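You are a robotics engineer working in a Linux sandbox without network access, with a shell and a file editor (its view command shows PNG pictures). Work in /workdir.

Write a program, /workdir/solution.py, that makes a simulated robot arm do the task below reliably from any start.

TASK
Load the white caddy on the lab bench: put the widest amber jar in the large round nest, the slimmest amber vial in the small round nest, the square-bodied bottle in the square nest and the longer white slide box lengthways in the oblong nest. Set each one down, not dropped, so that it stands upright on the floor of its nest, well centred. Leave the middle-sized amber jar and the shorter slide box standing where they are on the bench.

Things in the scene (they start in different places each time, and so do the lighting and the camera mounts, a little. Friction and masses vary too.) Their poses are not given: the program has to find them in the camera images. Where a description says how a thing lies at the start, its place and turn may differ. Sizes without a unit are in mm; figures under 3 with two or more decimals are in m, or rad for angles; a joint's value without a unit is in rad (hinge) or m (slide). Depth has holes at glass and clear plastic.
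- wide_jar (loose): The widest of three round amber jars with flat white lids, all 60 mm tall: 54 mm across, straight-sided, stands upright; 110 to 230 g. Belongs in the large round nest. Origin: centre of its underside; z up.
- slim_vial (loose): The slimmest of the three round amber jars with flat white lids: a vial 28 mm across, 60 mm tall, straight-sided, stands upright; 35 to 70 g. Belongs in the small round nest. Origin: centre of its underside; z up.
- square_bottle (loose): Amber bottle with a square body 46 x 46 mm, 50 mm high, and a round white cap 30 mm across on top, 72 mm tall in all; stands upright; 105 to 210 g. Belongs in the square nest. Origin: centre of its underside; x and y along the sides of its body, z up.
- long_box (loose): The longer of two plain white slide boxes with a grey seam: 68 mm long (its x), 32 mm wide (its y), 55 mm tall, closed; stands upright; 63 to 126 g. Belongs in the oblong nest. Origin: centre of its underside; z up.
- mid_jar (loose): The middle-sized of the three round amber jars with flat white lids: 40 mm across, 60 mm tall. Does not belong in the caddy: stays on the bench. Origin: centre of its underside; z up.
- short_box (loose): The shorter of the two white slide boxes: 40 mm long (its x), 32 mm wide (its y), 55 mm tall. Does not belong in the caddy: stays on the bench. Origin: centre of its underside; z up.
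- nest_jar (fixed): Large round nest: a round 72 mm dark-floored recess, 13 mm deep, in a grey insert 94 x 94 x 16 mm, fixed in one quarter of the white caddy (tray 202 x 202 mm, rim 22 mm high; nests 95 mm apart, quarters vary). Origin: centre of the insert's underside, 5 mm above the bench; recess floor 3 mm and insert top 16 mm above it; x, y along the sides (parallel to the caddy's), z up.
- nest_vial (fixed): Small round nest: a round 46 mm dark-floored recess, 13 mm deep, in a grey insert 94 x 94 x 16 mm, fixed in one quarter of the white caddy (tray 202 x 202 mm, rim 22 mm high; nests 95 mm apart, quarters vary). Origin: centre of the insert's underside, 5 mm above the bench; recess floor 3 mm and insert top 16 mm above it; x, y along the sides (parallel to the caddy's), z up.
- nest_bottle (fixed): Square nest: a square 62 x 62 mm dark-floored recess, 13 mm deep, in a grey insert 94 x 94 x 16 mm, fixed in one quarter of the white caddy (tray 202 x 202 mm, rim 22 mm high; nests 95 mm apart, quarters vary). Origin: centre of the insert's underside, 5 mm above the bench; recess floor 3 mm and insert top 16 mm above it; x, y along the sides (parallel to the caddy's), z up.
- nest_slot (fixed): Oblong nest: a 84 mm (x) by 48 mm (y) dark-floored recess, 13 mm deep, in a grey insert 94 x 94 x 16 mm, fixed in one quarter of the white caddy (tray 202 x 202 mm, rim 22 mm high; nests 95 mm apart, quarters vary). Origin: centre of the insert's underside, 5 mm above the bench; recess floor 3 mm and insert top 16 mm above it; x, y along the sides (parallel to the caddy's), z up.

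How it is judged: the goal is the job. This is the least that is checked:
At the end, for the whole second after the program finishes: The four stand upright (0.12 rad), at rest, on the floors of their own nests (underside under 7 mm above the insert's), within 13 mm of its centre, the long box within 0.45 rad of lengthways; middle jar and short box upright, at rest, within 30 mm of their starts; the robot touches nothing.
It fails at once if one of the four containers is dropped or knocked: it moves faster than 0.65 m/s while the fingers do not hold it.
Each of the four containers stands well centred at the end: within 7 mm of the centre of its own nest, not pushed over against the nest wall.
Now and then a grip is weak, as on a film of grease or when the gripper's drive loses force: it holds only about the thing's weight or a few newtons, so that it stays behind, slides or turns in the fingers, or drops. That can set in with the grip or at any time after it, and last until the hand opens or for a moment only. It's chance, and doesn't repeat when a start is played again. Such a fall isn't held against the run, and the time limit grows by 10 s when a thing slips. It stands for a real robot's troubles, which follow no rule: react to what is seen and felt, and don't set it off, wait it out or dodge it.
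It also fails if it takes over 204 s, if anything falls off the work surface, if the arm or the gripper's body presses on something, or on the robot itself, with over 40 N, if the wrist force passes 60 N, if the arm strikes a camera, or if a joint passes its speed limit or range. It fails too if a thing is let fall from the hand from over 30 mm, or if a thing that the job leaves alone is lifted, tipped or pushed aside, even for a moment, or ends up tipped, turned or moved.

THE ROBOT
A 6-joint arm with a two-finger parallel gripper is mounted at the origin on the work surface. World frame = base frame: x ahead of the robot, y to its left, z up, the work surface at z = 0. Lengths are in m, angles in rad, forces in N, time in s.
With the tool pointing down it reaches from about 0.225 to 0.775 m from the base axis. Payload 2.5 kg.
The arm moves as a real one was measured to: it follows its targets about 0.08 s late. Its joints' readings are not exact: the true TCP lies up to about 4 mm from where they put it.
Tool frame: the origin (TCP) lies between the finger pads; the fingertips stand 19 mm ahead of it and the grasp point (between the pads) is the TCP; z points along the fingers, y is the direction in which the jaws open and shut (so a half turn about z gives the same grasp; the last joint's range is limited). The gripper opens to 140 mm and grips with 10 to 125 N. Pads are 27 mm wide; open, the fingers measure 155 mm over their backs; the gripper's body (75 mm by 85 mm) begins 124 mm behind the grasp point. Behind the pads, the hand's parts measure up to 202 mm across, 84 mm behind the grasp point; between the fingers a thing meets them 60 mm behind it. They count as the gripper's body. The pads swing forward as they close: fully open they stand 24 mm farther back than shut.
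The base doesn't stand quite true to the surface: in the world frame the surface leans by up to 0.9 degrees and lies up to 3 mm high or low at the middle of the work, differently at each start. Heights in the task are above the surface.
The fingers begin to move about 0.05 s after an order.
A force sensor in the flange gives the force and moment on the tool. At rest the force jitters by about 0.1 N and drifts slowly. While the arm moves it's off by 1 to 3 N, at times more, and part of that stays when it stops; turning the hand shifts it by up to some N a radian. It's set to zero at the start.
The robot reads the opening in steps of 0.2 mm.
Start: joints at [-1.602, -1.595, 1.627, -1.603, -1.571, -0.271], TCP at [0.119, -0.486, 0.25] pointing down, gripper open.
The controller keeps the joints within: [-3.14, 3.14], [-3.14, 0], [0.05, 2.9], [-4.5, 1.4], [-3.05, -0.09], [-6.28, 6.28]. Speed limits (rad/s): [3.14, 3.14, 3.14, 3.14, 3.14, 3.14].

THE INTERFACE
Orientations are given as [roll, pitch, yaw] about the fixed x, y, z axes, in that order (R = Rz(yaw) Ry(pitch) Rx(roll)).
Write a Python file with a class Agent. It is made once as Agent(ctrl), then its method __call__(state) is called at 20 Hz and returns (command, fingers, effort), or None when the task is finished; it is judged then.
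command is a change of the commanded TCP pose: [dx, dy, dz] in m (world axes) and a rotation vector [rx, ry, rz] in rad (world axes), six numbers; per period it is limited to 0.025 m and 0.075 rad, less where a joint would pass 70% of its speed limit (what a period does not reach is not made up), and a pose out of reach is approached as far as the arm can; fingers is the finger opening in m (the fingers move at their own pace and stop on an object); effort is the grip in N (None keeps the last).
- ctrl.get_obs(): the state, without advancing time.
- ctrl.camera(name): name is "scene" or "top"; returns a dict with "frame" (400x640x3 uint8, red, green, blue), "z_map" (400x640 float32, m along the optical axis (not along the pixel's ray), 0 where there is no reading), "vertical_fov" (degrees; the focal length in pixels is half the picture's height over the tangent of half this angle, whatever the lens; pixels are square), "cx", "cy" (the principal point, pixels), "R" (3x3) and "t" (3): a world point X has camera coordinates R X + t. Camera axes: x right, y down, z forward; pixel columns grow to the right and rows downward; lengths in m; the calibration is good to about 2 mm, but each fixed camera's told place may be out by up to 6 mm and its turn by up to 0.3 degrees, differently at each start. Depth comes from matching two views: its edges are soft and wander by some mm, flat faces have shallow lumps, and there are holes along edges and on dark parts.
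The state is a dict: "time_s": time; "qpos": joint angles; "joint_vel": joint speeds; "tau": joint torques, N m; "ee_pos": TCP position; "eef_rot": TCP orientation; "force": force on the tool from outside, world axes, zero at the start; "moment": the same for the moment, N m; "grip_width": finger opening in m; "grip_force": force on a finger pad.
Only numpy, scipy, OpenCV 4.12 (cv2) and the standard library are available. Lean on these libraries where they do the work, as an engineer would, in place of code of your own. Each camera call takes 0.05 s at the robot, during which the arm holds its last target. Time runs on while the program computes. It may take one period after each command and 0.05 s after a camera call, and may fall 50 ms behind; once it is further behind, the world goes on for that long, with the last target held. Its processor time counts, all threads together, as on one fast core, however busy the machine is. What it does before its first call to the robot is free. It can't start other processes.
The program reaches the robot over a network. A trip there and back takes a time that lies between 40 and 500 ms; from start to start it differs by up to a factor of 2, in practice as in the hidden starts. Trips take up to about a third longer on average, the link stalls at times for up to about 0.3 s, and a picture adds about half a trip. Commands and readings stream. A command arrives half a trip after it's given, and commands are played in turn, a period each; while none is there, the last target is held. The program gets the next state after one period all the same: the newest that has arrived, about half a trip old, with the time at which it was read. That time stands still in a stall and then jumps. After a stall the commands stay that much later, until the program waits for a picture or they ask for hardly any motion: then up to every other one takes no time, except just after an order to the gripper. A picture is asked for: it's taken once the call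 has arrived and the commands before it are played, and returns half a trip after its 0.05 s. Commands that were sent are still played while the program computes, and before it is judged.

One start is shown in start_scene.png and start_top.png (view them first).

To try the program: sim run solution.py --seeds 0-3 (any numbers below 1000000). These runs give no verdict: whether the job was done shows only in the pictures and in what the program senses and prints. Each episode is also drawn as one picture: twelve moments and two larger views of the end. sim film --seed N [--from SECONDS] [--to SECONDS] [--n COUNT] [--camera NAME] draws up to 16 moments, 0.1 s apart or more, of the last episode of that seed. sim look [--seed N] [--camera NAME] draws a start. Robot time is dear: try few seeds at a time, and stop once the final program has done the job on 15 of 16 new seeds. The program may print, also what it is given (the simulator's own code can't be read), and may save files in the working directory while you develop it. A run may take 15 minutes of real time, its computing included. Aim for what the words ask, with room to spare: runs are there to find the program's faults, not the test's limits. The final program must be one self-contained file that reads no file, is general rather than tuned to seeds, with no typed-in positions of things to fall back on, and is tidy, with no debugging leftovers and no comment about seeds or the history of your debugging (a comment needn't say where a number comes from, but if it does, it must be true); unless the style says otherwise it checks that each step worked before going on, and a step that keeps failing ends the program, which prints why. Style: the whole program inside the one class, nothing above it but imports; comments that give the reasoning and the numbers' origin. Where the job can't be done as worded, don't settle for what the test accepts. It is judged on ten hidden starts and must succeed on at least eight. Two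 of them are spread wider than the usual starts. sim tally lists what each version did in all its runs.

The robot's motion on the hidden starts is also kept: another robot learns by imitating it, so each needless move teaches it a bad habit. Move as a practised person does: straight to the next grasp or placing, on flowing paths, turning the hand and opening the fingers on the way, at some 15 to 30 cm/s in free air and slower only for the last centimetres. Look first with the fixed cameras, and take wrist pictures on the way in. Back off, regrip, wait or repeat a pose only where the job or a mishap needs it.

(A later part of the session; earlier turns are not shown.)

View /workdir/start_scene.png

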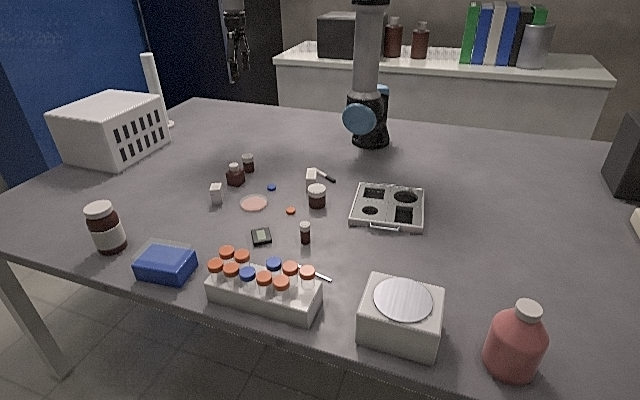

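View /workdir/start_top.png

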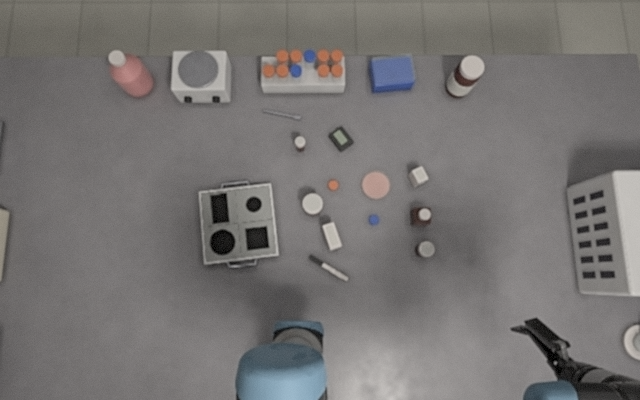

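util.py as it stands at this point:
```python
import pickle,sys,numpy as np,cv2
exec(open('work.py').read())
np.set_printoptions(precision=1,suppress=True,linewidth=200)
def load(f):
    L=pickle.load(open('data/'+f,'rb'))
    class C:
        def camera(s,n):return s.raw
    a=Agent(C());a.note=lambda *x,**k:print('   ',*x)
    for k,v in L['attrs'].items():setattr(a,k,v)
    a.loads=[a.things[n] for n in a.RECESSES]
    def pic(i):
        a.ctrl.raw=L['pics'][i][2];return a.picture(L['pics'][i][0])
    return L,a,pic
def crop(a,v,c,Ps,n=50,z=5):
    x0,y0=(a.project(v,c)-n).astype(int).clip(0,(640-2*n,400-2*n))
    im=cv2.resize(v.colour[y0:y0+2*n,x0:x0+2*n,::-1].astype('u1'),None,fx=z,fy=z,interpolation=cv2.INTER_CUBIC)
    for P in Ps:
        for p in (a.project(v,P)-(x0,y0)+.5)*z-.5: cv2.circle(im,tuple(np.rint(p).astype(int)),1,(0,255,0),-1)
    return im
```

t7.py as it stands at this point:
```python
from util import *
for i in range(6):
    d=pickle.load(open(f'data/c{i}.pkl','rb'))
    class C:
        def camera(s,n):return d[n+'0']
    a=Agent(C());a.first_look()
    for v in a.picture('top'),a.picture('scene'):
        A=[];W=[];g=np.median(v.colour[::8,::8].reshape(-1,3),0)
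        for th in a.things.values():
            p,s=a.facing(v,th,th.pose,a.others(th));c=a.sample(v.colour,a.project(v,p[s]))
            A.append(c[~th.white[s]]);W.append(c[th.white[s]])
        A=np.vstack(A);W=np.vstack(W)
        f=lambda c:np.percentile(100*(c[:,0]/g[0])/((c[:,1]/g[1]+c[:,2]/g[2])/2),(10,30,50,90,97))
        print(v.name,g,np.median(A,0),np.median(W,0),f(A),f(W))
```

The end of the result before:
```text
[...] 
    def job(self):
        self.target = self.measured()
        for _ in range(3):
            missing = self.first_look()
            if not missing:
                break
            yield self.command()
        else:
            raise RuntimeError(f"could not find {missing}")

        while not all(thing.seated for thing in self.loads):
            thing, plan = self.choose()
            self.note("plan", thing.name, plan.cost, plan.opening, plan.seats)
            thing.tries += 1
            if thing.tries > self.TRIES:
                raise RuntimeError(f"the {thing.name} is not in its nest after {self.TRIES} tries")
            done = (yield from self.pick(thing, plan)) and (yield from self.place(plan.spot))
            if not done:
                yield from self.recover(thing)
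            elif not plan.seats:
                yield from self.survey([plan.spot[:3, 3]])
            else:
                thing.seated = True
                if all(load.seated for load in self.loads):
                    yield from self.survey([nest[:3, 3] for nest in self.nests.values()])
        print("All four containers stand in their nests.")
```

```bash
cd /workdir; rm data/log_19081828.pkl; cat > t8.py <<'E'
from util import *
import glob
for i in range(6):
    d=pickle.load(open(f'data/c{i}.pkl','rb'))
    class C:
        k='0'
        def camera(s,n):return d[n+s.k]
    a=Agent(C());a.first_look();o=[]
    for k in '012':
        a.ctrl.k=k;V=a.picture('top'),a.picture('scene')
        o.append([round(float(a.seam_side(a.things['long_box'],[v]))) for v in V])
    print(o)
E
OPENBLAS_NUM_THREADS=1 python3 t8.py; sed -n 289,620p work.py
```

```bash
cd /workdir; sed -n 620,940p work.py
```

```text
[[0, 360], [0, 364], [0, 370]]
[[0, 223], [0, 258], [0, 215]]
[[0, 148], [0, 166], [0, 155]]
[[0, 16], [0, 17], [0, 13]]
[[0, 239], [0, 242], [0, 246]]
[[0, 41], [0, 40], [0, 46]]
        toward = view.pose[:3, 3] - T[:3, 3]
        # Faces seen at a glancing angle are only a pixel or two wide, and so of mixed colour.
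        seen = thing.normals @ (toward @ T[:3, :3]) > .45 * np.linalg.norm(toward)
        seen[seen] = self.unhidden(view, points[seen], [(thing.solids, T), *blockers])
        return points, seen

    def depth_misfit(self, view, thing, T, blockers=()):
        """How far the depth readings lie behind the thing's visible skin, for each point."""
        points, seen = self.facing(view, thing, T, blockers)
        u, v = np.rint(self.project(view, points[seen])).astype(int).T
        read = view.depth[v.clip(0, view.depth.shape[0] - 1), u.clip(0, view.depth.shape[1] - 1)]
        # Soft edges make things this small read about 4 mm too far away.
        return (read - .004 - (points[seen] - view.pose[:3, 3]) @ view.pose[:3, 2])[read > 0]

    def colour_misfit(self, view, thing, T, blockers=()):
        """The share of the thing's visible skin that is not the colour it should be."""
        points, seen = self.facing(view, thing, T, blockers)
        if not seen.any():
            return 0.
        # Against the bench's tint, amber measures 10 to 70 % redder and white at most 6 %.
        colours = self.sample(view.colour, self.project(view, points[seen])) / view.tint
        amber = colours[:, 0] > 1.08 * colours[:, 1:].mean(1)
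        return np.mean(amber == thing.white[seen])

    # ------------------------------------------------------------------ finding the caddy

    def nest_edges(self, nests, caddy):
        points, directions = [], []
        for name, local in nests.items():
            ring, normals = self.outline(*self.RECESSES[name])
            T = caddy @ local
            points.append(self.apply(T, ring + (0, 0, self.NEST_TOP - self.NEST_FLOOR)))
            directions.append(np.cross((0, 0, 1), normals) @ T[:3, :3].T)
        return np.vstack(points), np.vstack(directions)

    def find_caddy(self, top):
        """The caddy's pose and, in its frame, where each container should stand; or None."""
        grey = self.sample(top.colour, self.project(top, self.plan_view(self.NEST_TOP))).mean(-1)
        # Closing over 93 mm fills any recess with the insert's grey; the floors are a third of it.
        dark = grey < .55 * cv2.morphologyEx(grey, cv2.MORPH_CLOSE, np.ones((31, 31), np.uint8))
        dark = cv2.morphologyEx(dark.astype(np.uint8), cv2.MORPH_OPEN, np.ones((5, 5), np.uint8))
        _, _, stats, centres = cv2.connectedComponentsWithStats(dark)
        area = stats[:, cv2.CC_STAT_AREA] * self.CELL ** 2      # recesses: 1660 to 4070 mm2
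        spots = centres[(area > .001) & (area < .0055), ::-1] * self.CELL + self.MAP_ORIGIN
        corners = np.array([(-1, -1), (1, -1), (1, 1), (-1, 1)]) * self.NEST_PITCH / 2
        best = None
        for a, b in itertools.permutations(spots, 2):
            if abs(np.linalg.norm(b - a) - self.NEST_PITCH) > .012:
                continue
            caddy = self.pose(turn=(0, 0, np.arctan2(b[1] - a[1], b[0] - a[0])))
            caddy[:2, 3] = (a + b) / 2 - caddy[:2, :2] @ (0, -self.NEST_PITCH / 2)
            wanted = corners @ caddy[:2, :2].T + caddy[:2, 3]
            miss = np.minimum(np.linalg.norm(wanted[:, None] - spots, axis=2).min(1), .02).sum()
            if miss < .035 and (best is None or miss < best[0]):
                best = miss, caddy
        if best is None:
            return None
        caddy = best[1]
        # Each recess is tried in each quarter, both ways round; the best pairing is kept.
        names = list(self.RECESSES)
        options = [[max(((self.match(top, *self.nest_edges({name: local}, caddy),
                                     self.grid(.003, .0015)).max(), local)
                         for local in (self.pose((*corner, self.NEST_FLOOR), (0, 0, turn))
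                                       for turn in (0, np.pi / 2))), key=lambda o: o[0])
                    for corner in corners] for name in names]
        rows, columns = linear_sum_assignment([[-o[0] for o in row] for row in options])
        nests = {names[i]: options[i][j][1] for i, j in zip(rows, columns)}
        caddy, score = self.align([top], lambda _, T: self.nest_edges(nests, T), caddy, .0045,
                                  np.arange(-3, 4) * .02)
        return (caddy, nests) if score > .3 else None

    # ------------------------------------------------------------------ finding the containers

    def blobs(self, points):
        """Splits points into groups that touch in plan; the vial's lid alone gives some 70."""
        mask = np.zeros(self.MAP_SHAPE, np.uint8)
        mask[self.cells(points)] = 1
        labels = cv2.connectedComponents(cv2.dilate(mask, np.ones((2, 2), np.uint8)))[1]
        labels = labels[self.cells(points)]
        return [points[labels == label] for label in np.flatnonzero(np.bincount(labels) >= 30)]

    def find_containers(self, top, scene):
        """Sets the poses of the six standing containers; returns the names of any not found."""
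        points = self.cloud(top)
        things, costs, poses = list(self.things.values()), [], []
        # Above 35 mm only the containers and the tall clutter are left; the hand is above 220.
        for blob in self.blobs(points[(points[:, 2] > .035) & (points[:, 2] < .22)]):
            height = np.percentile(blob[:, 2], 90)
            centre, size, angle = cv2.minAreaRect(blob[:, :2].astype(np.float32))
            if not .043 < height < .085 or max(size) > .09 or not .18 < np.hypot(*centre) < .82:
                continue
            yaw = np.radians(angle) + (np.pi / 2 if size[1] > size[0] else 0)
            costs.append([])
            poses.append([])
            for thing in things:
                T, cost = self.pose((*centre, 0), (0, 0, yaw)), 10.
                misfit = abs(np.array([max(size), min(size)]) - 2 * np.array(thing.half))
                if misfit.max() < .014:
                    turns = (0,) if thing.is_round else np.arange(-4, 5) * .1
                    T, score = self.align([top], lambda view, T: self.edges(view, thing, T), T,
                                          .006, turns)
                    cost = (20 * (misfit.sum() + abs(height - thing.height)) - 2 * score
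                            + .5 * sum(self.colour_misfit(view, thing, T) for view in (top, scene)))
                costs[-1].append(cost)
                poses[-1].append(T)
        for i, j in zip(*linear_sum_assignment(np.reshape(costs, (-1, len(things))))):
            if costs[i][j] < .2:
                things[j].pose = poses[i][j]
        return [thing.name for thing in things if thing.pose is None]

    def first_look(self):
        """Finds everything, and ties the two cameras and the arm to one bench frame."""
        top, scene = self.picture("top"), self.picture("scene")
        found = self.find_caddy(top)
        if found is None:
            return "the caddy"
        caddy, nests = found
        # Each camera may be out by 6 mm and 0.3 degrees, another 6 mm at this distance. The
        # caddy shows by how much they differ, and half-way between is the best guess.
        seen, score = self.align([scene], lambda _, T: self.nest_edges(nests, T), caddy, .024)
        if score < .3:
            return "the caddy in the scene picture"
        half = (seen - caddy)[:3, 3] / 2
        top.pose[:3, 3] += half
        scene.pose[:3, 3] -= half
        caddy[:3, 3] += half
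        self.caddy, self.nests = caddy, {name: caddy @ local for name, local in nests.items()}
        missing = self.find_containers(top, scene)
        if missing:
            return ", ".join(missing)

        # The bench lies within 3 mm of z = 0 at the middle of the work, which is better than
        # the cameras know it: they give its lean, and only a third of the height they measure.
        middle = np.mean([T[:3, 3] for T in (caddy, *(t.pose for t in self.things.values()))], 0)
        self.bench = self.pose(np.mean([T[:3, 3] for T in self.benches.values()], 0), np.mean(
            [self.turn_between(np.eye(4), T) for T in self.benches.values()], 0))
        self.bench[2, 3] -= self.apply(self.bench, middle)[2] * 2 / 3
        # Variances of the hand's true place, then of the load's place in the hand.
        self.doubt = np.diag([.004, .004, .0025, 0, 0, 0]) ** 2

        # Where the containers stood the bench is known to be flat, clear and within reach.
        self.spare_spots = [thing.pose[:3, 3].copy() for thing in self.loads]

        # Clear plastic gives no depth: such holes are mapped as low things, like the dish.
        holes = cv2.morphologyEx((top.depth == 0).astype(np.uint8), cv2.MORPH_OPEN,
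                                 np.ones((7, 7), np.uint8))
        clear = self.sample(holes, self.project(top, self.plan_view(.01))) > 0
        top.depth = cv2.medianBlur(top.depth, 3)
        points = self.cloud(top)
        points = points[(points[:, 2] > .008) & (points[:, 2] < .22)]
        for thing in self.things.values():      # soft depth edges smear a thing by some 15 mm
            points = points[self.distance_to(thing.solids, thing.pose, points) > .015]
        points[self.over_caddy(points[:, :2]), 2] = .022        # its rim, without the depth noise
        self.fixtures = cv2.morphologyEx(self.height_map(points), cv2.MORPH_CLOSE,
                                         np.ones((3, 3), np.uint8))
        self.fixtures[clear] = np.maximum(self.fixtures[clear], .015)
        return None

    # ------------------------------------------------------------------ looking again

    def confirm(self, thing, views):
        """Whether a container is still about where it was left, refining its pose; None if hidden."""
        others = self.others(thing)
        for view in views:      # the first camera that is not looking at the arm instead
            behind = self.depth_misfit(view, thing, thing.pose, others)
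            if len(behind) >= 5 and np.percentile(behind, 25) > -.06:
                break
        else:
            return None
        upright = thing.pose[2, 2] > .99
        # In a nest, amber cannot be told from the dark floor: go by the white parts alone.
        white_only = upright and self.over_caddy(thing.pose[:2, 3])
        no_turn = upright and (thing.is_round or white_only and thing.solids[-1][0])
        T, score = self.align([view], lambda view, T: self.edges(view, thing, T, others, white_only),
                              thing.pose, .009, (0,) if no_turn else np.arange(-2, 3) * .06)
        behind = abs(self.depth_misfit(view, thing, T, others))
        moved = np.linalg.norm((T - thing.pose)[:3, 3])
        self.note("confirm", view.name, thing.name, (T - thing.pose)[:3, 3] * 1e3, score, np.percentile(behind, 70) * 1e3, self.colour_misfit(view, thing, T, others))
        thing.pose = T
        # Depth is good to about 4 mm; a container that has shifted 8 mm may be up on a rim.
        return bool(score > .28 and moved < .008 and np.mean(behind < .009) > .65
                    and self.colour_misfit(view, thing, T, others) < .4)

    def resting_turns(self, thing):
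        """The orientations in which a container can lie still, but for its turn on the bench."""
        turns = [(0, 0, 0), (np.pi, 0, 0), (np.pi / 2, 0, 0)]
        if thing.half[0] != thing.half[1]:
            turns.append((0, np.pi / 2, 0))
        return [self.pose(turn=turn) for turn in turns]

    def misfit(self, thing, T, views, points):
        """How badly a pose explains the edges, colours and depth, and a blob's points."""
        others = self.others(thing, near=T)
        cost = 60 * np.minimum(abs(self.distance_to(thing.solids, T, points)), .012).mean()
        # Away from the caddy the scene camera may disagree with the top one by a few mm.
        for view, depth_weight, slack in zip(views, (40, 15), (0, .004)):
            behind = self.depth_misfit(view, thing, T, others)
            edges = self.edges(view, thing, T, others)
            cost += (depth_weight * (np.minimum(abs(behind), .015).sum() + .01) / (len(behind) + 1)
                     + .5 * self.colour_misfit(view, thing, T, others)
                     - self.match(view, *edges, self.grid(slack, .002)).max())
        return cost + 50 * max(0, -self.apply(T, thing.hull)[:, 2].min())

    def middle(self, thing, T):
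        return self.apply(T, np.array([0, 0, thing.height / 2]))

    def nudged(self, thing, T, change):
        """Pose T shifted by change[:3] and turned about the thing's middle by change[3:]."""
        middle = self.middle(thing, T)
        return self.pose(middle + change[:3], change[3:]) @ self.pose(-middle) @ T

    def guesses(self, thing, blob):
        """Resting poses that fill a blob's plan and reach its top."""
        centre, _, angle = cv2.minAreaRect(blob[:, :2].astype(np.float32))
        for rest in self.resting_turns(thing):
            on_end = abs(rest[2, 2]) > .5
            for k in range(1 if on_end and thing.is_round else 4 if on_end else 8):
                T = self.pose(turn=(0, 0, np.radians(angle) + k * np.pi / 4)) @ rest
                hull = self.apply(T, thing.hull)
                T[:2, 3] = centre - (hull.max(0) + hull.min(0))[:2] / 2
                T[2, 3] = np.percentile(blob[:, 2], 92) - hull[:, 2].max()
                yield T

    def fit_flat(self, thing, T, views, points):
        """A guess set flat on the bench, the caddy or a nest's floor: (misfit, pose)."""
        middle, under = self.middle(thing, T), self.apply(T, thing.hull)[:, 2].min()
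        levels = (self.NEST_FLOOR, self.NEST_TOP) if self.over_caddy(middle[:2]) else (0,)
        level = min(levels, key=lambda z: abs(z - under))
        if abs(level - under) > .009:
            return np.inf, T
        others = self.others(thing, near=T)
        turns = (0,) if abs(T[2, 2]) > .5 and thing.is_round else np.arange(-3, 4) * .13
        T = self.align(views[:1], lambda view, T: self.edges(view, thing, T, others),
                       self.pose((0, 0, level - under)) @ T, .006, turns, about=middle)[0]
        return self.misfit(thing, T, views, points), T

    def fit_leaning(self, thing, T, views, points):
        """A guess shifted and turned freely on to the blob's points: (misfit, pose)."""
        def residuals(change):      # the last terms hold what the points leave open
            return np.r_[self.distance_to(thing.solids, self.nudged(thing, T, change), points),
                         .3 * change[:3], .008 * change[3:]]

        fitted = self.nudged(thing, T, least_squares(
            residuals, np.zeros(6), loss="soft_l1", f_scale=.003, x_scale=[.01] * 3 + [.3] * 3,
            max_nfev=8).x)
        return self.misfit(thing, fitted, views, points), fitted

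    def fit_fallen(self, thing, blob, views):
        """The (misfit, pose) that best explains a blob as this container, lying any way at all."""
        points, guesses = blob[::len(blob) // 150 + 1], list(self.guesses(thing, blob))
        fits = [self.fit_flat(thing, T, views, points) for T in guesses]
        if min(cost for cost, _ in fits) > self.GOOD_FIT:
            leaning = [self.fit_leaning(thing, T, views, points) for T in guesses]
            for cost, T in sorted(leaning, key=lambda fit: fit[0])[:2]:
                for size, direction in itertools.product((.004, .002, .002, .001),
                                                         np.vstack([np.eye(6), -np.eye(6)])):
                    trial = self.nudged(thing, T, direction * np.repeat([size, 30 * size], 3))
                    trial_cost = self.misfit(thing, trial, views, points)
                    if trial_cost < cost:
                        cost, T = trial_cost, trial
                fits.append((cost + .1, T))     # a lean has more freedom to fit, so must earn it
        self.note("fits", thing.name, [("%.2f" % c, "%.2f" % T[2, 2], round(T[2, 3] * 1e3)) for c, T in sorted(fits, key=lambda r: r[0])[:5]])
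        return min(fits, key=lambda fit: fit[0])

    def seam_side(self, thing, views):
        """Positive if a box's seam is seen 39 mm above its supposed underside, not below its top."""
        ring, normals = self.outline(False, *thing.half, .003)
        inner = (abs(ring[:, :2]) < np.array(thing.half) - .004).any(1)
        ring, normals = ring[inner], normals[inner] @ thing.pose[:3, :3].T
        evidence = 0.
        for view, (sign, seam) in itertools.product(views, ((1, .039), (-1, thing.height - .039))):
            ray = view.pose[:3, 3] - thing.pose[:3, 3]
            line = self.apply(thing.pose, ring + (0, 0, seam))
            seen = (normals @ ray > .3 * np.linalg.norm(ray)) & self.unhidden(view, line, self.others(thing))
            if seen.any():
                across = np.arange(-8, 9)[:, None, None] * .001 * thing.pose[:3, 2]
                grey = self.sample(view.colour, self.project(view, line[seen] + across)).mean(-1).sum(1)
                # A thin dark line: darker than both its sides, within 3 mm of where it should be.
                evidence += sign * max(0, (np.minimum(grey[:7], grey[10:]) - grey[5:12]).max())
        return evidence

    def search(self, lost, views):
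        """Finds lost containers among the depth readings that nothing else accounts for."""
        points = self.cloud(views[0])
        floor = cv2.dilate(self.fixtures, np.ones((3, 3), np.uint8))[self.cells(points)]
        floor = np.where(self.over_caddy(points[:, :2]), .018, floor)
        points = points[(points[:, 2] > floor + .013) & (points[:, 2] < .12)
                        & (np.hypot(*points[:, :2].T) > .15) & (points[:, 0] > 0)]
        for solids, T in self.others(None):
            points = points[self.distance_to(solids, T, points) > .009]
        blobs = [blob for blob in self.blobs(points) if .02 < np.ptp(blob[:, :2], axis=0).min()
                 and np.ptp(blob[:, :2], axis=0).max() < .12]
        blobs.sort(key=len, reverse=True)
        fits = []
        for thing in lost:
            for k, blob in enumerate(blobs[:len(lost) + 1]):
                fits.append((*self.fit_fallen(thing, blob, views), thing, k))
                if fits[-1][0] < self.GOOD_FIT and len(lost) == 1:
                    break
        taken = set()
        for cost, T, thing, k in sorted(fits, key=lambda fit: fit[0]):
            if cost < self.POOR_FIT and thing.pose is None and k not in taken:
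                taken.add(k)
                thing.pose = T
                # A box on end is taken to be upright unless its seam clearly says otherwise.
                if thing.white.all() and self.seam_side(thing, views) + 60 * T[2, 2] < 0:
                    thing.pose = T @ self.pose((0, 0, thing.height), (np.pi, 0, 0))
                if thing.white.all(): self.note("seam", self.seam_side(thing, views))
                if thing.pose[2, 2] > .99:
                    self.confirm(thing, views)
                self.note("found", thing.name, cost, thing.pose[:3, 3] * 1e3, thing.pose[:3, 2], pose=thing.pose.copy(), pic=len(getattr(self, "L", {}).get("pics", [])))

    def over_caddy(self, xy):
        return abs((xy - self.caddy[:2, 3]) @ self.caddy[:2, :2]).max(-1) < .105

    def lookout(self, places):
        """The nearest hand pose at which the arm hides the fewest places from the cameras."""
        hand = self.on_bench(self.target)
        upright = self.pose(turn=(0, 0, np.arctan2(hand[1, 1], hand[0, 1]) + np.pi / 2)) \
            @ self.pose(turn=(np.pi, 0, 0))
        along = np.linspace(0, 1, 6)[:, None, None]
        best = None
        for radius, bearing in itertools.product((.3, .4, .5), np.arange(-1.3, 1.31, .1)):
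            goal = self.pose((radius * np.cos(bearing), radius * np.sin(bearing), .2)) @ upright
            joints = self.arm_for(goal)
            links = (joints[:-1] + along * np.diff(joints, axis=0)).reshape(-1, 3)
            cost = np.linalg.norm((goal - hand)[:3, 3])
            for name, weight in (("top", 3), ("scene", .3)):
                eye = self.mounts[name][:3, 3]
                rays = (places - eye) / np.linalg.norm(places - eye, axis=1, keepdims=True)
                gaps = np.linalg.norm(np.cross((links - eye)[:, None], rays), axis=2)
                cost += weight * np.mean(gaps.min(0) < .1)      # half a link, and half a container
```

```text
                cost += weight * np.mean(gaps.min(0) < .1)      # half a link, and half a container
            if best is None or cost < best[0]:
                best = cost, goal
        return best[1]

    def survey(self, places):
        """Moves the arm out of the view of these places and checks all four containers."""
        yield from self.travel(self.lookout(np.array(places)), max(self.opening, .06))
        for attempt in range(6):
            views = self.picture("top"), self.picture("scene")
            for thing in self.loads:
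                if thing.pose is not None and self.confirm(thing, views) is False:
                    thing.pose = None
            lost = [thing for thing in self.loads if thing.pose is None]
            if lost:
                self.search(lost, views)
            if any(thing.pose is None for thing in lost):
                # It may have rolled under the arm: look from each side in turn.
                side = (-1) ** attempt
                yield from self.travel(self.lookout(np.array(
                    [(x, side * y, 0) for x in (.25, .45, .65) for y in (-.1, .1, .3, .5)])))
            # What lies on its side may still be rolling, until a second look agrees.
            elif all(abs(thing.pose[2, 2]) > .9 or not thing.is_round for thing in lost) or attempt > 3:
                break
            yield self.command()
        for thing in self.loads:
            if thing.pose is None:
                raise RuntimeError(f"the {thing.name} cannot be found")
            local = np.linalg.inv(self.nests[thing.name]) @ thing.pose
            thing.seated = (np.hypot(*local[:2, 3]) < self.CENTRED and local[2, 3] < .004
                            and local[2, 2] > np.cos(.1)
                            and (thing.half[0] == thing.half[1] or abs(local[1, 0]) < .2))

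    # ------------------------------------------------------------------ the arm and the hand

    def measured(self):
        """The TCP's pose in the world, as last read."""
        return self.pose(self.state["ee_pos"],
                         Rotation.from_euler("xyz", self.state["eef_rot"]).as_rotvec())

    def on_bench(self, world_pose):
        return np.linalg.inv(self.bench) @ world_pose

    def arm_for(self, hand):
        """Shoulder, elbow and wrist places for a hand pose, or None if it is out of easy reach."""
        arm, axis = self.ARM, hand[:3, 2]
        wrist = hand[:3, 3] - arm.d6 * axis
        radius = np.hypot(*wrist[:2])
        if radius < .22:        # nearer, the base would have to whip round
            return None
        pan = np.arctan2(wrist[1], wrist[0]) - np.arcsin(arm.d4 / radius)
        ahead, left = np.array([(np.cos(pan), np.sin(pan), 0), (-np.sin(pan), np.cos(pan), 0)])
        if abs(axis @ left) > .9:       # the wrist is nearly stretched straight
            return None
        link = np.cross(axis, left)
        link /= np.linalg.norm(link)
        shoulder, knuckle = np.array([0, 0, arm.d1]), wrist - arm.d5 * link
        span = knuckle - arm.d4 * left - shoulder
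        length = np.linalg.norm(span)
        # The wrist's 120 mm thick housing has to stay above the containers.
        if not .2 < length < arm.a2 + arm.a3 - .01 or knuckle[2] < .15:
            return None
        rise = np.arctan2(span[2], span @ ahead) + np.arccos(
            (arm.a2 ** 2 + length ** 2 - arm.a3 ** 2) / (2 * arm.a2 * length))
        elbow = shoulder + arm.a2 * (np.cos(rise) * ahead + (0, 0, np.sin(rise)))
        return np.array([shoulder, elbow, shoulder + span, knuckle, wrist, hand[:3, 3]])

    @staticmethod
    def pad_setback(opening):
        """How far the pads stand back from where they do when shut: 24 mm when fully open."""
        return .024 * (opening / .14) ** 2

    def hand_points(self, opening):
        """Points on the outside of the hand, in the tool frame, from the task's sizes."""
        tip, inner = .019 - self.pad_setback(opening), opening / 2
        profile = [(inner, tip), (inner + .008, tip), (inner + .009, tip - .025),
                   (inner + .012, tip - .048), (inner + .026, tip - .063), (inner + .038, -.084)]
        fingers = [(x, side * y, z) for y, z in profile for side in (-1, 1)
                   for x in (-.0135, 0, .0135)]
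        body = [(x, y, z) for x in (-.038, 0, .038) for y in (-.043, 0, .043)
                for z in (-.124, -.18, -.25, -.32)]
        return np.array(fingers + body + [(-.0135, 0, -.06), (.0135, 0, -.06)])

    def others(self, thing, near=None):
        """The other containers as (solids, pose); given a pose, only those that could hide it."""
        return [(t.solids, t.pose) for t in self.things.values()
                if t is not thing and t.pose is not None
                and (near is None or np.linalg.norm((t.pose - near)[:2, 3]) < .2)]

    # ------------------------------------------------------------------ planning

    def obstacles(self, margins, without=None):
        """Height maps of all that stands on the bench, widened by each margin."""
        heights = self.fixtures.copy()
        for thing in self.things.values():
            if thing is not without and thing.pose is not None:
                hull = self.apply(thing.pose, thing.hull)
                rows, columns = self.cells(hull)
                outline = cv2.convexHull(np.column_stack([columns, rows]).astype(np.int32))
                layer = cv2.fillConvexPoly(np.zeros_like(heights), outline, hull[:, 2].max())
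                heights = np.maximum(heights, layer)
        sizes = [2 * round(margin / self.CELL) + 1 for margin in margins]
        return [cv2.dilate(heights, cv2.getStructuringElement(cv2.MORPH_ELLIPSE, (n, n)))
                for n in sizes]

    def crowding(self, maps, points):
        """A cost that rises steeply as points come within 15, 9, 6 and 3 mm of something."""
        cells = self.cells(points)
        return sum(cost * np.any(heights[cells] + .003 > points[:, 2])
                   for cost, heights in zip((.5, 1.5, 4, 20), maps))

    def nearest_twin(self, hand, start):
        """Of a hand pose and its half turn, the one less far round from start, and that angle."""
        twins = [hand, hand @ self.pose(turn=(0, 0, np.pi))]
        turns = [self.turn_between(start, T) for T in twins]
        # A turn to the left unwinds the last joint; keep it a good way inside its 6.28 rad.
        wound = [abs(self.state["qpos"][5] - turn[2]) > 4 for turn in turns]
        k = int(np.argmin([np.linalg.norm(turn) + 10 * w for turn, w in zip(turns, wound)]))
        return twins[k], np.linalg.norm(turns[k])

    def rate_grasp(self, maps, grasp, width):
        """The (cost, opening) of coming down to a grasp."""
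        if self.arm_for(grasp) is None:
            return np.inf, 0
        # 16 mm a side is four times the doubt about the hand's place; 11 will do if crowded.
        return min((extra + self.crowding(maps, self.apply(grasp, self.hand_points(width + room))),
                    width + room) for extra, room in ((0, .032), (1.2, .022)))

    def rate_release(self, maps, hand, width):
        if self.arm_for(hand) is None:
            return np.inf
        return self.crowding(maps, self.apply(hand, self.hand_points(width + self.RELEASE)))

    def plans_to_nest(self, thing, maps):
        """Ways to grip a standing container from above and stand it in its nest."""
        start, nest = self.on_bench(self.target), self.nests[thing.name]
        sight = self.mounts["scene"][:2, 3] - nest[:2, 3]
        sight /= np.linalg.norm(sight)
        # Turns are counted in steps of 15 degrees.
        square = thing.half[0] == thing.half[1]
        grips = range(12) if thing.is_round else (0, 6)
        spins = range(0, 24, 1 if thing.is_round else 6 if square else 12)
        spots = {j: nest @ self.pose(turn=(0, 0, j * np.pi / 12)) for j in spins}
        releases = {}
        for k in grips:
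            width = 2 * thing.half[1 if k == 0 else 0]
            grip = self.pose((0, 0, self.GRIP_HEIGHT - self.pad_setback(width)),
                             (0, 0, k * np.pi / 12)) @ self.pose(turn=(np.pi, 0, 0))
            grasp, turn = self.nearest_twin(thing.pose @ grip, start)
            grip = np.linalg.inv(thing.pose) @ grasp
            cost, opening = self.rate_grasp(maps, grasp, width)
            # The narrow way is the surer grip, and a leaning thing is gripped with level jaws.
            cost += .5 * turn + 30 * (width - 2 * thing.half[1]) + 8 * abs(grasp[2, 1])
            for j, spot in spots.items():
                hand, key = spot @ grip, ((k + j) % 12, width)
                if key not in releases:
                    # A finger turned to the scene camera hides the load from it.
                    releases[key] = (self.rate_release(maps, hand, width)
                                     + 1.2 * (hand[:2, 1] @ sight) ** 2)
                swing = np.arccos(np.clip(hand[:3, 1] @ grasp[:3, 1], -1, 1))
                yield Record(cost=cost + releases[key] + .7 * swing, grasp=grasp, width=width,
                             opening=opening, spot=spot, seats=True)

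    def plans_to_right(self, thing, maps):
        """Ways to roll a fallen container upright on the bench; on to its side if upside down.

        The jaws close along the axis of the roll, and the hand takes part of the roll as a lean
        one way when gripping and the rest as a lean the other way when letting go.
        """
        start, T, up = self.on_bench(self.target), thing.pose, np.array([0, 0, 1.])
        inverted = T[2, 2] < -.6
        if not thing.is_round:
            jaws = [(sign * T[:3, k], 2 * thing.half[k]) for k in (0, 1) for sign in (1, -1)]
        elif inverted:
            jaws = [(T[:3, :2] @ (np.cos(a), np.sin(a)), 2 * thing.half[0])
                    for a in np.arange(8) * np.pi / 4]
        else:
            across = np.cross(T[:3, 2], up)
            jaws = [(across / np.linalg.norm(across), 2 * thing.half[0])]
        vacant = [spot for spot in self.spare_spots if maps[0][self.cells(spot)] < .005
                  and all(self.distance_to(*other, spot + .02 * up) > .045 for other in self.others(thing))]
        for axis, width in jaws:
            ahead = np.cross(axis, T[:3, 2])
            roll = np.arctan2(ahead[2], T[2, 2]) % (2 * np.pi) - inverted * np.pi / 2
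            if abs(axis[2]) > .6 or roll > 2.3:
                continue
            flat = np.cross(up, axis) / np.hypot(*axis[:2])
            down, level = np.eye(4), np.eye(4)
            level[:3, :3] = np.column_stack([flat, np.cross(flat, up), -up])
            down[:3, :3] = np.column_stack([flat, axis, np.cross(flat, axis)])
            # The container as it will rest: rolled about the jaws, and the jaws then levelled.
            rest = self.pose(turn=self.turn_between(down, level)) @ self.pose(turn=roll * axis) @ T
            rest[:3, 3] = 0
            rest[2, 3] = -self.apply(rest, thing.hull)[:, 2].min()
            for share in (.5, .35, .65, .2):
                options = []
                for lift in (0, .005, .01, .015):
                    grasp = self.pose(turn=-share * roll * axis) @ down
                    grasp[:3, 3] = self.apply(T, .034 * up) + lift * up
                    # A leaning pad's corner reaches 23 mm below the TCP; keep it 6 mm off the bench.
                    low = max(0, .029 - (rest @ np.linalg.inv(T) @ grasp)[2, 3])
                    grasp[:3, 3] += low * T[:3, :3] @ rest[2, :3]
                    grasp, turn = self.nearest_twin(grasp, start)
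                    cost, opening = self.rate_grasp(maps, grasp, width)
                    options.append((cost + 60 * lift + .3 * turn + 20 * (grasp[2, 3] < .027), opening, grasp))
                cost, opening, grasp = min(options, key=lambda option: option[0])
                for place, yaw in itertools.product(vacant, np.arange(-4, 5) * np.pi / 6):
                    spot = self.pose(place, (0, 0, yaw)) @ rest
                    hand = spot @ np.linalg.inv(T) @ grasp
                    yield Record(cost=cost + self.rate_release(maps, hand, width) + .5 * abs(yaw)
                                 + 3 * abs(share - .5) + 2 * np.linalg.norm(place - T[:3, 3]),
                                 grasp=grasp, width=width, opening=opening, spot=spot, seats=False)

    def choose(self):
        """The next container to move and the plan for it."""
        here, eye = self.on_bench(self.target)[:3, 3], self.mounts["scene"][:3, 3]

        def order(thing):
            # The one that saves most travel first, but far nests before those that would hide them.
            nest, place = self.nests[thing.name][:3, 3], thing.pose[:3, 3]
            return (np.linalg.norm(place - here) - np.linalg.norm(place - nest)
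                    - 2 * np.linalg.norm(nest - eye) - self.over_caddy(place[:2]))

        choices = []
        for thing in sorted((thing for thing in self.loads if not thing.seated), key=order):
            maps = self.obstacles((.015, .009, .006, .003), without=thing)
            planner = self.plans_to_nest if thing.pose[2, 2] > np.cos(.4) else self.plans_to_right
            plan = min(planner(thing, maps), key=lambda plan: plan.cost, default=Record(cost=np.inf))
            choices.append((thing, plan))
            if plan.cost < 3.5:     # else it is hemmed in, and moving another first may free it
                break
        thing, plan = min(choices, key=lambda choice: choice[1].cost)
        if plan.cost >= 20:
            raise RuntimeError(f"there is no room for the hand at the {thing.name}")
        return thing, plan

    def route(self, goal):
        """A path from the hand to goal, as positions and progress of the turn.

        It leaves and arrives upright, with rounded corners, no higher than need be, and bows
        round tall things where that is shorter than going over.
        """
        start = self.on_bench(self.target)
        if self.held is None:
            body = np.vstack([self.hand_points(self.opening), self.hand_points(self.next_opening)])
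            margin = .015
        else:
            body = np.vstack([self.hand_points(self.held_width),
                              self.apply(self.load, self.held.hull[::2])])
            margin = .028       # room for a load that slides down the pads
        heights = self.obstacles([.018], without=self.held)[0]
        a, b, turn = start[:3, 3], goal[:3, 3], self.turn_between(start, goal)
        # Turning counts as travel, by how far it swings the fingers.
        span = np.hypot(*(b - a)[:2]) + .06 * np.linalg.norm(turn) + .001
        # With a container unaccounted for, first rise above wherever it might be.
        lowest = .15 if any(thing.pose is None for thing in self.loads) else 0
        side = np.array([a[1] - b[1], b[0] - a[0]]) / span
        t = np.linspace(0, 1, 14)[:, None]

        def shape(bow, z_out, z_in):
            line = np.array([(0, a[2]), (0, z_out), (span, z_in), (span, b[2])])
            pieces = []
            for corner, end, other in ((line[1], line[0], line[2]), (line[2], line[3], line[1])):
                upright = corner + (0, max(end[1] - corner[1], -.06))
                level = corner + (other - corner) * min(.5, .09 / span)
                bend = (1 - t) ** 2 * upright + 2 * t * (1 - t) * corner + t ** 2 * level
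                pieces.append(np.vstack([end + t[::2] * (upright - end), bend]))
            out, back = pieces[0], pieces[1][::-1]
            middle = np.linspace(out[-1], back[0], int(span / .015) + 2)
            s, z = np.vstack([out, middle, back]).T
            u = s / span
            xy = a[:2] + u[:, None] * (b - a)[:2] + (4 * bow * u * (1 - u))[:, None] * side
            return np.column_stack([xy, z]), u

        best = None
        for bow in (0, .04, -.04, .08, -.08) if span > .15 else (0,):
            z_out, z_in = max(a[2], lowest), b[2] + min(.02, span / 8)
            for _ in range(12):
                points, u = shape(bow, z_out, z_in)
                eased = u * u * (3 - 2 * u)
                turned = Rotation.from_rotvec(eased[:, None] * turn).as_matrix() @ start[:3, :3]
                swept = points[:, None] + body @ turned.transpose(0, 2, 1)
                # Straight above either end the way is known to be free; the margin grows from there.
                away = np.minimum(u, 1 - u) * span
                lack = ((heights[self.cells(swept)] - swept[..., 2]).max(1)
                        + np.minimum(margin, .006 + .5 * away)) * (away > .003)
                k = lack.argmax()
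                if lack[k] < .002:
                    break
                z_out += lack[k] * min(1, 2 * (1 - u[k]))
                z_in += lack[k] * min(1, 2 * u[k])
            # Height counts extra, being how far a load can fall; so does passing near the base.
            cost = (np.linalg.norm(np.diff(points, axis=0), axis=1).sum() + 20 * max(lack[k], 0)
                    + (self.held is not None) * (z_out + z_in) / 2
                    + 10 * max(0, .27 - np.hypot(*points[:, :2].T).min()))
            if best is None or cost < best[0]:
                best = cost, points, eased
        return best[1:]

    def pace(self, points, progress, angle):
        """Resamples a path at one point a period, within the speed, turn and acceleration limits."""
        path = np.column_stack([points, progress * angle * self.SPEED / self.TURN_RATE])
        length = np.r_[0, np.linalg.norm(np.diff(path, axis=0), axis=1).cumsum()]
        s = np.linspace(0, length[-1], int(length[-1] / .002) + 3)
        step = max(s[1], 1e-6)
        even = np.column_stack([np.interp(s, length, column) for column in points.T])
        bend = np.linalg.norm(np.gradient(np.gradient(even, axis=0), axis=0), axis=1) / step ** 2
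        bend = uniform_filter1d(bend, 9)
        speed = np.minimum(self.SPEED, np.sqrt(1.5 * self.ACCELERATION / (bend + 1e-6)))
        speed = np.minimum(speed, .04 + 5 * (s[-1] - s))        # gently over the last centimetres
        speed[0] = speed[-1] = 0
        reach = 2 * self.ACCELERATION * s
        speed = np.sqrt(np.minimum(
            np.minimum.accumulate(speed ** 2 - reach) + reach,
            np.minimum.accumulate((speed ** 2 + reach)[::-1])[::-1] - reach).clip(0))
        times = np.r_[0, (2 * step / (speed[1:] + speed[:-1] + 1e-6)).cumsum()]
        ticks = np.linspace(0, times[-1], int(times[-1] / self.PERIOD) + 2)[1:]
        at = np.interp(ticks, times, s)
        return [np.interp(at, length, column) for column in (*points.T, progress)]

    # ------------------------------------------------------------------ moving
```

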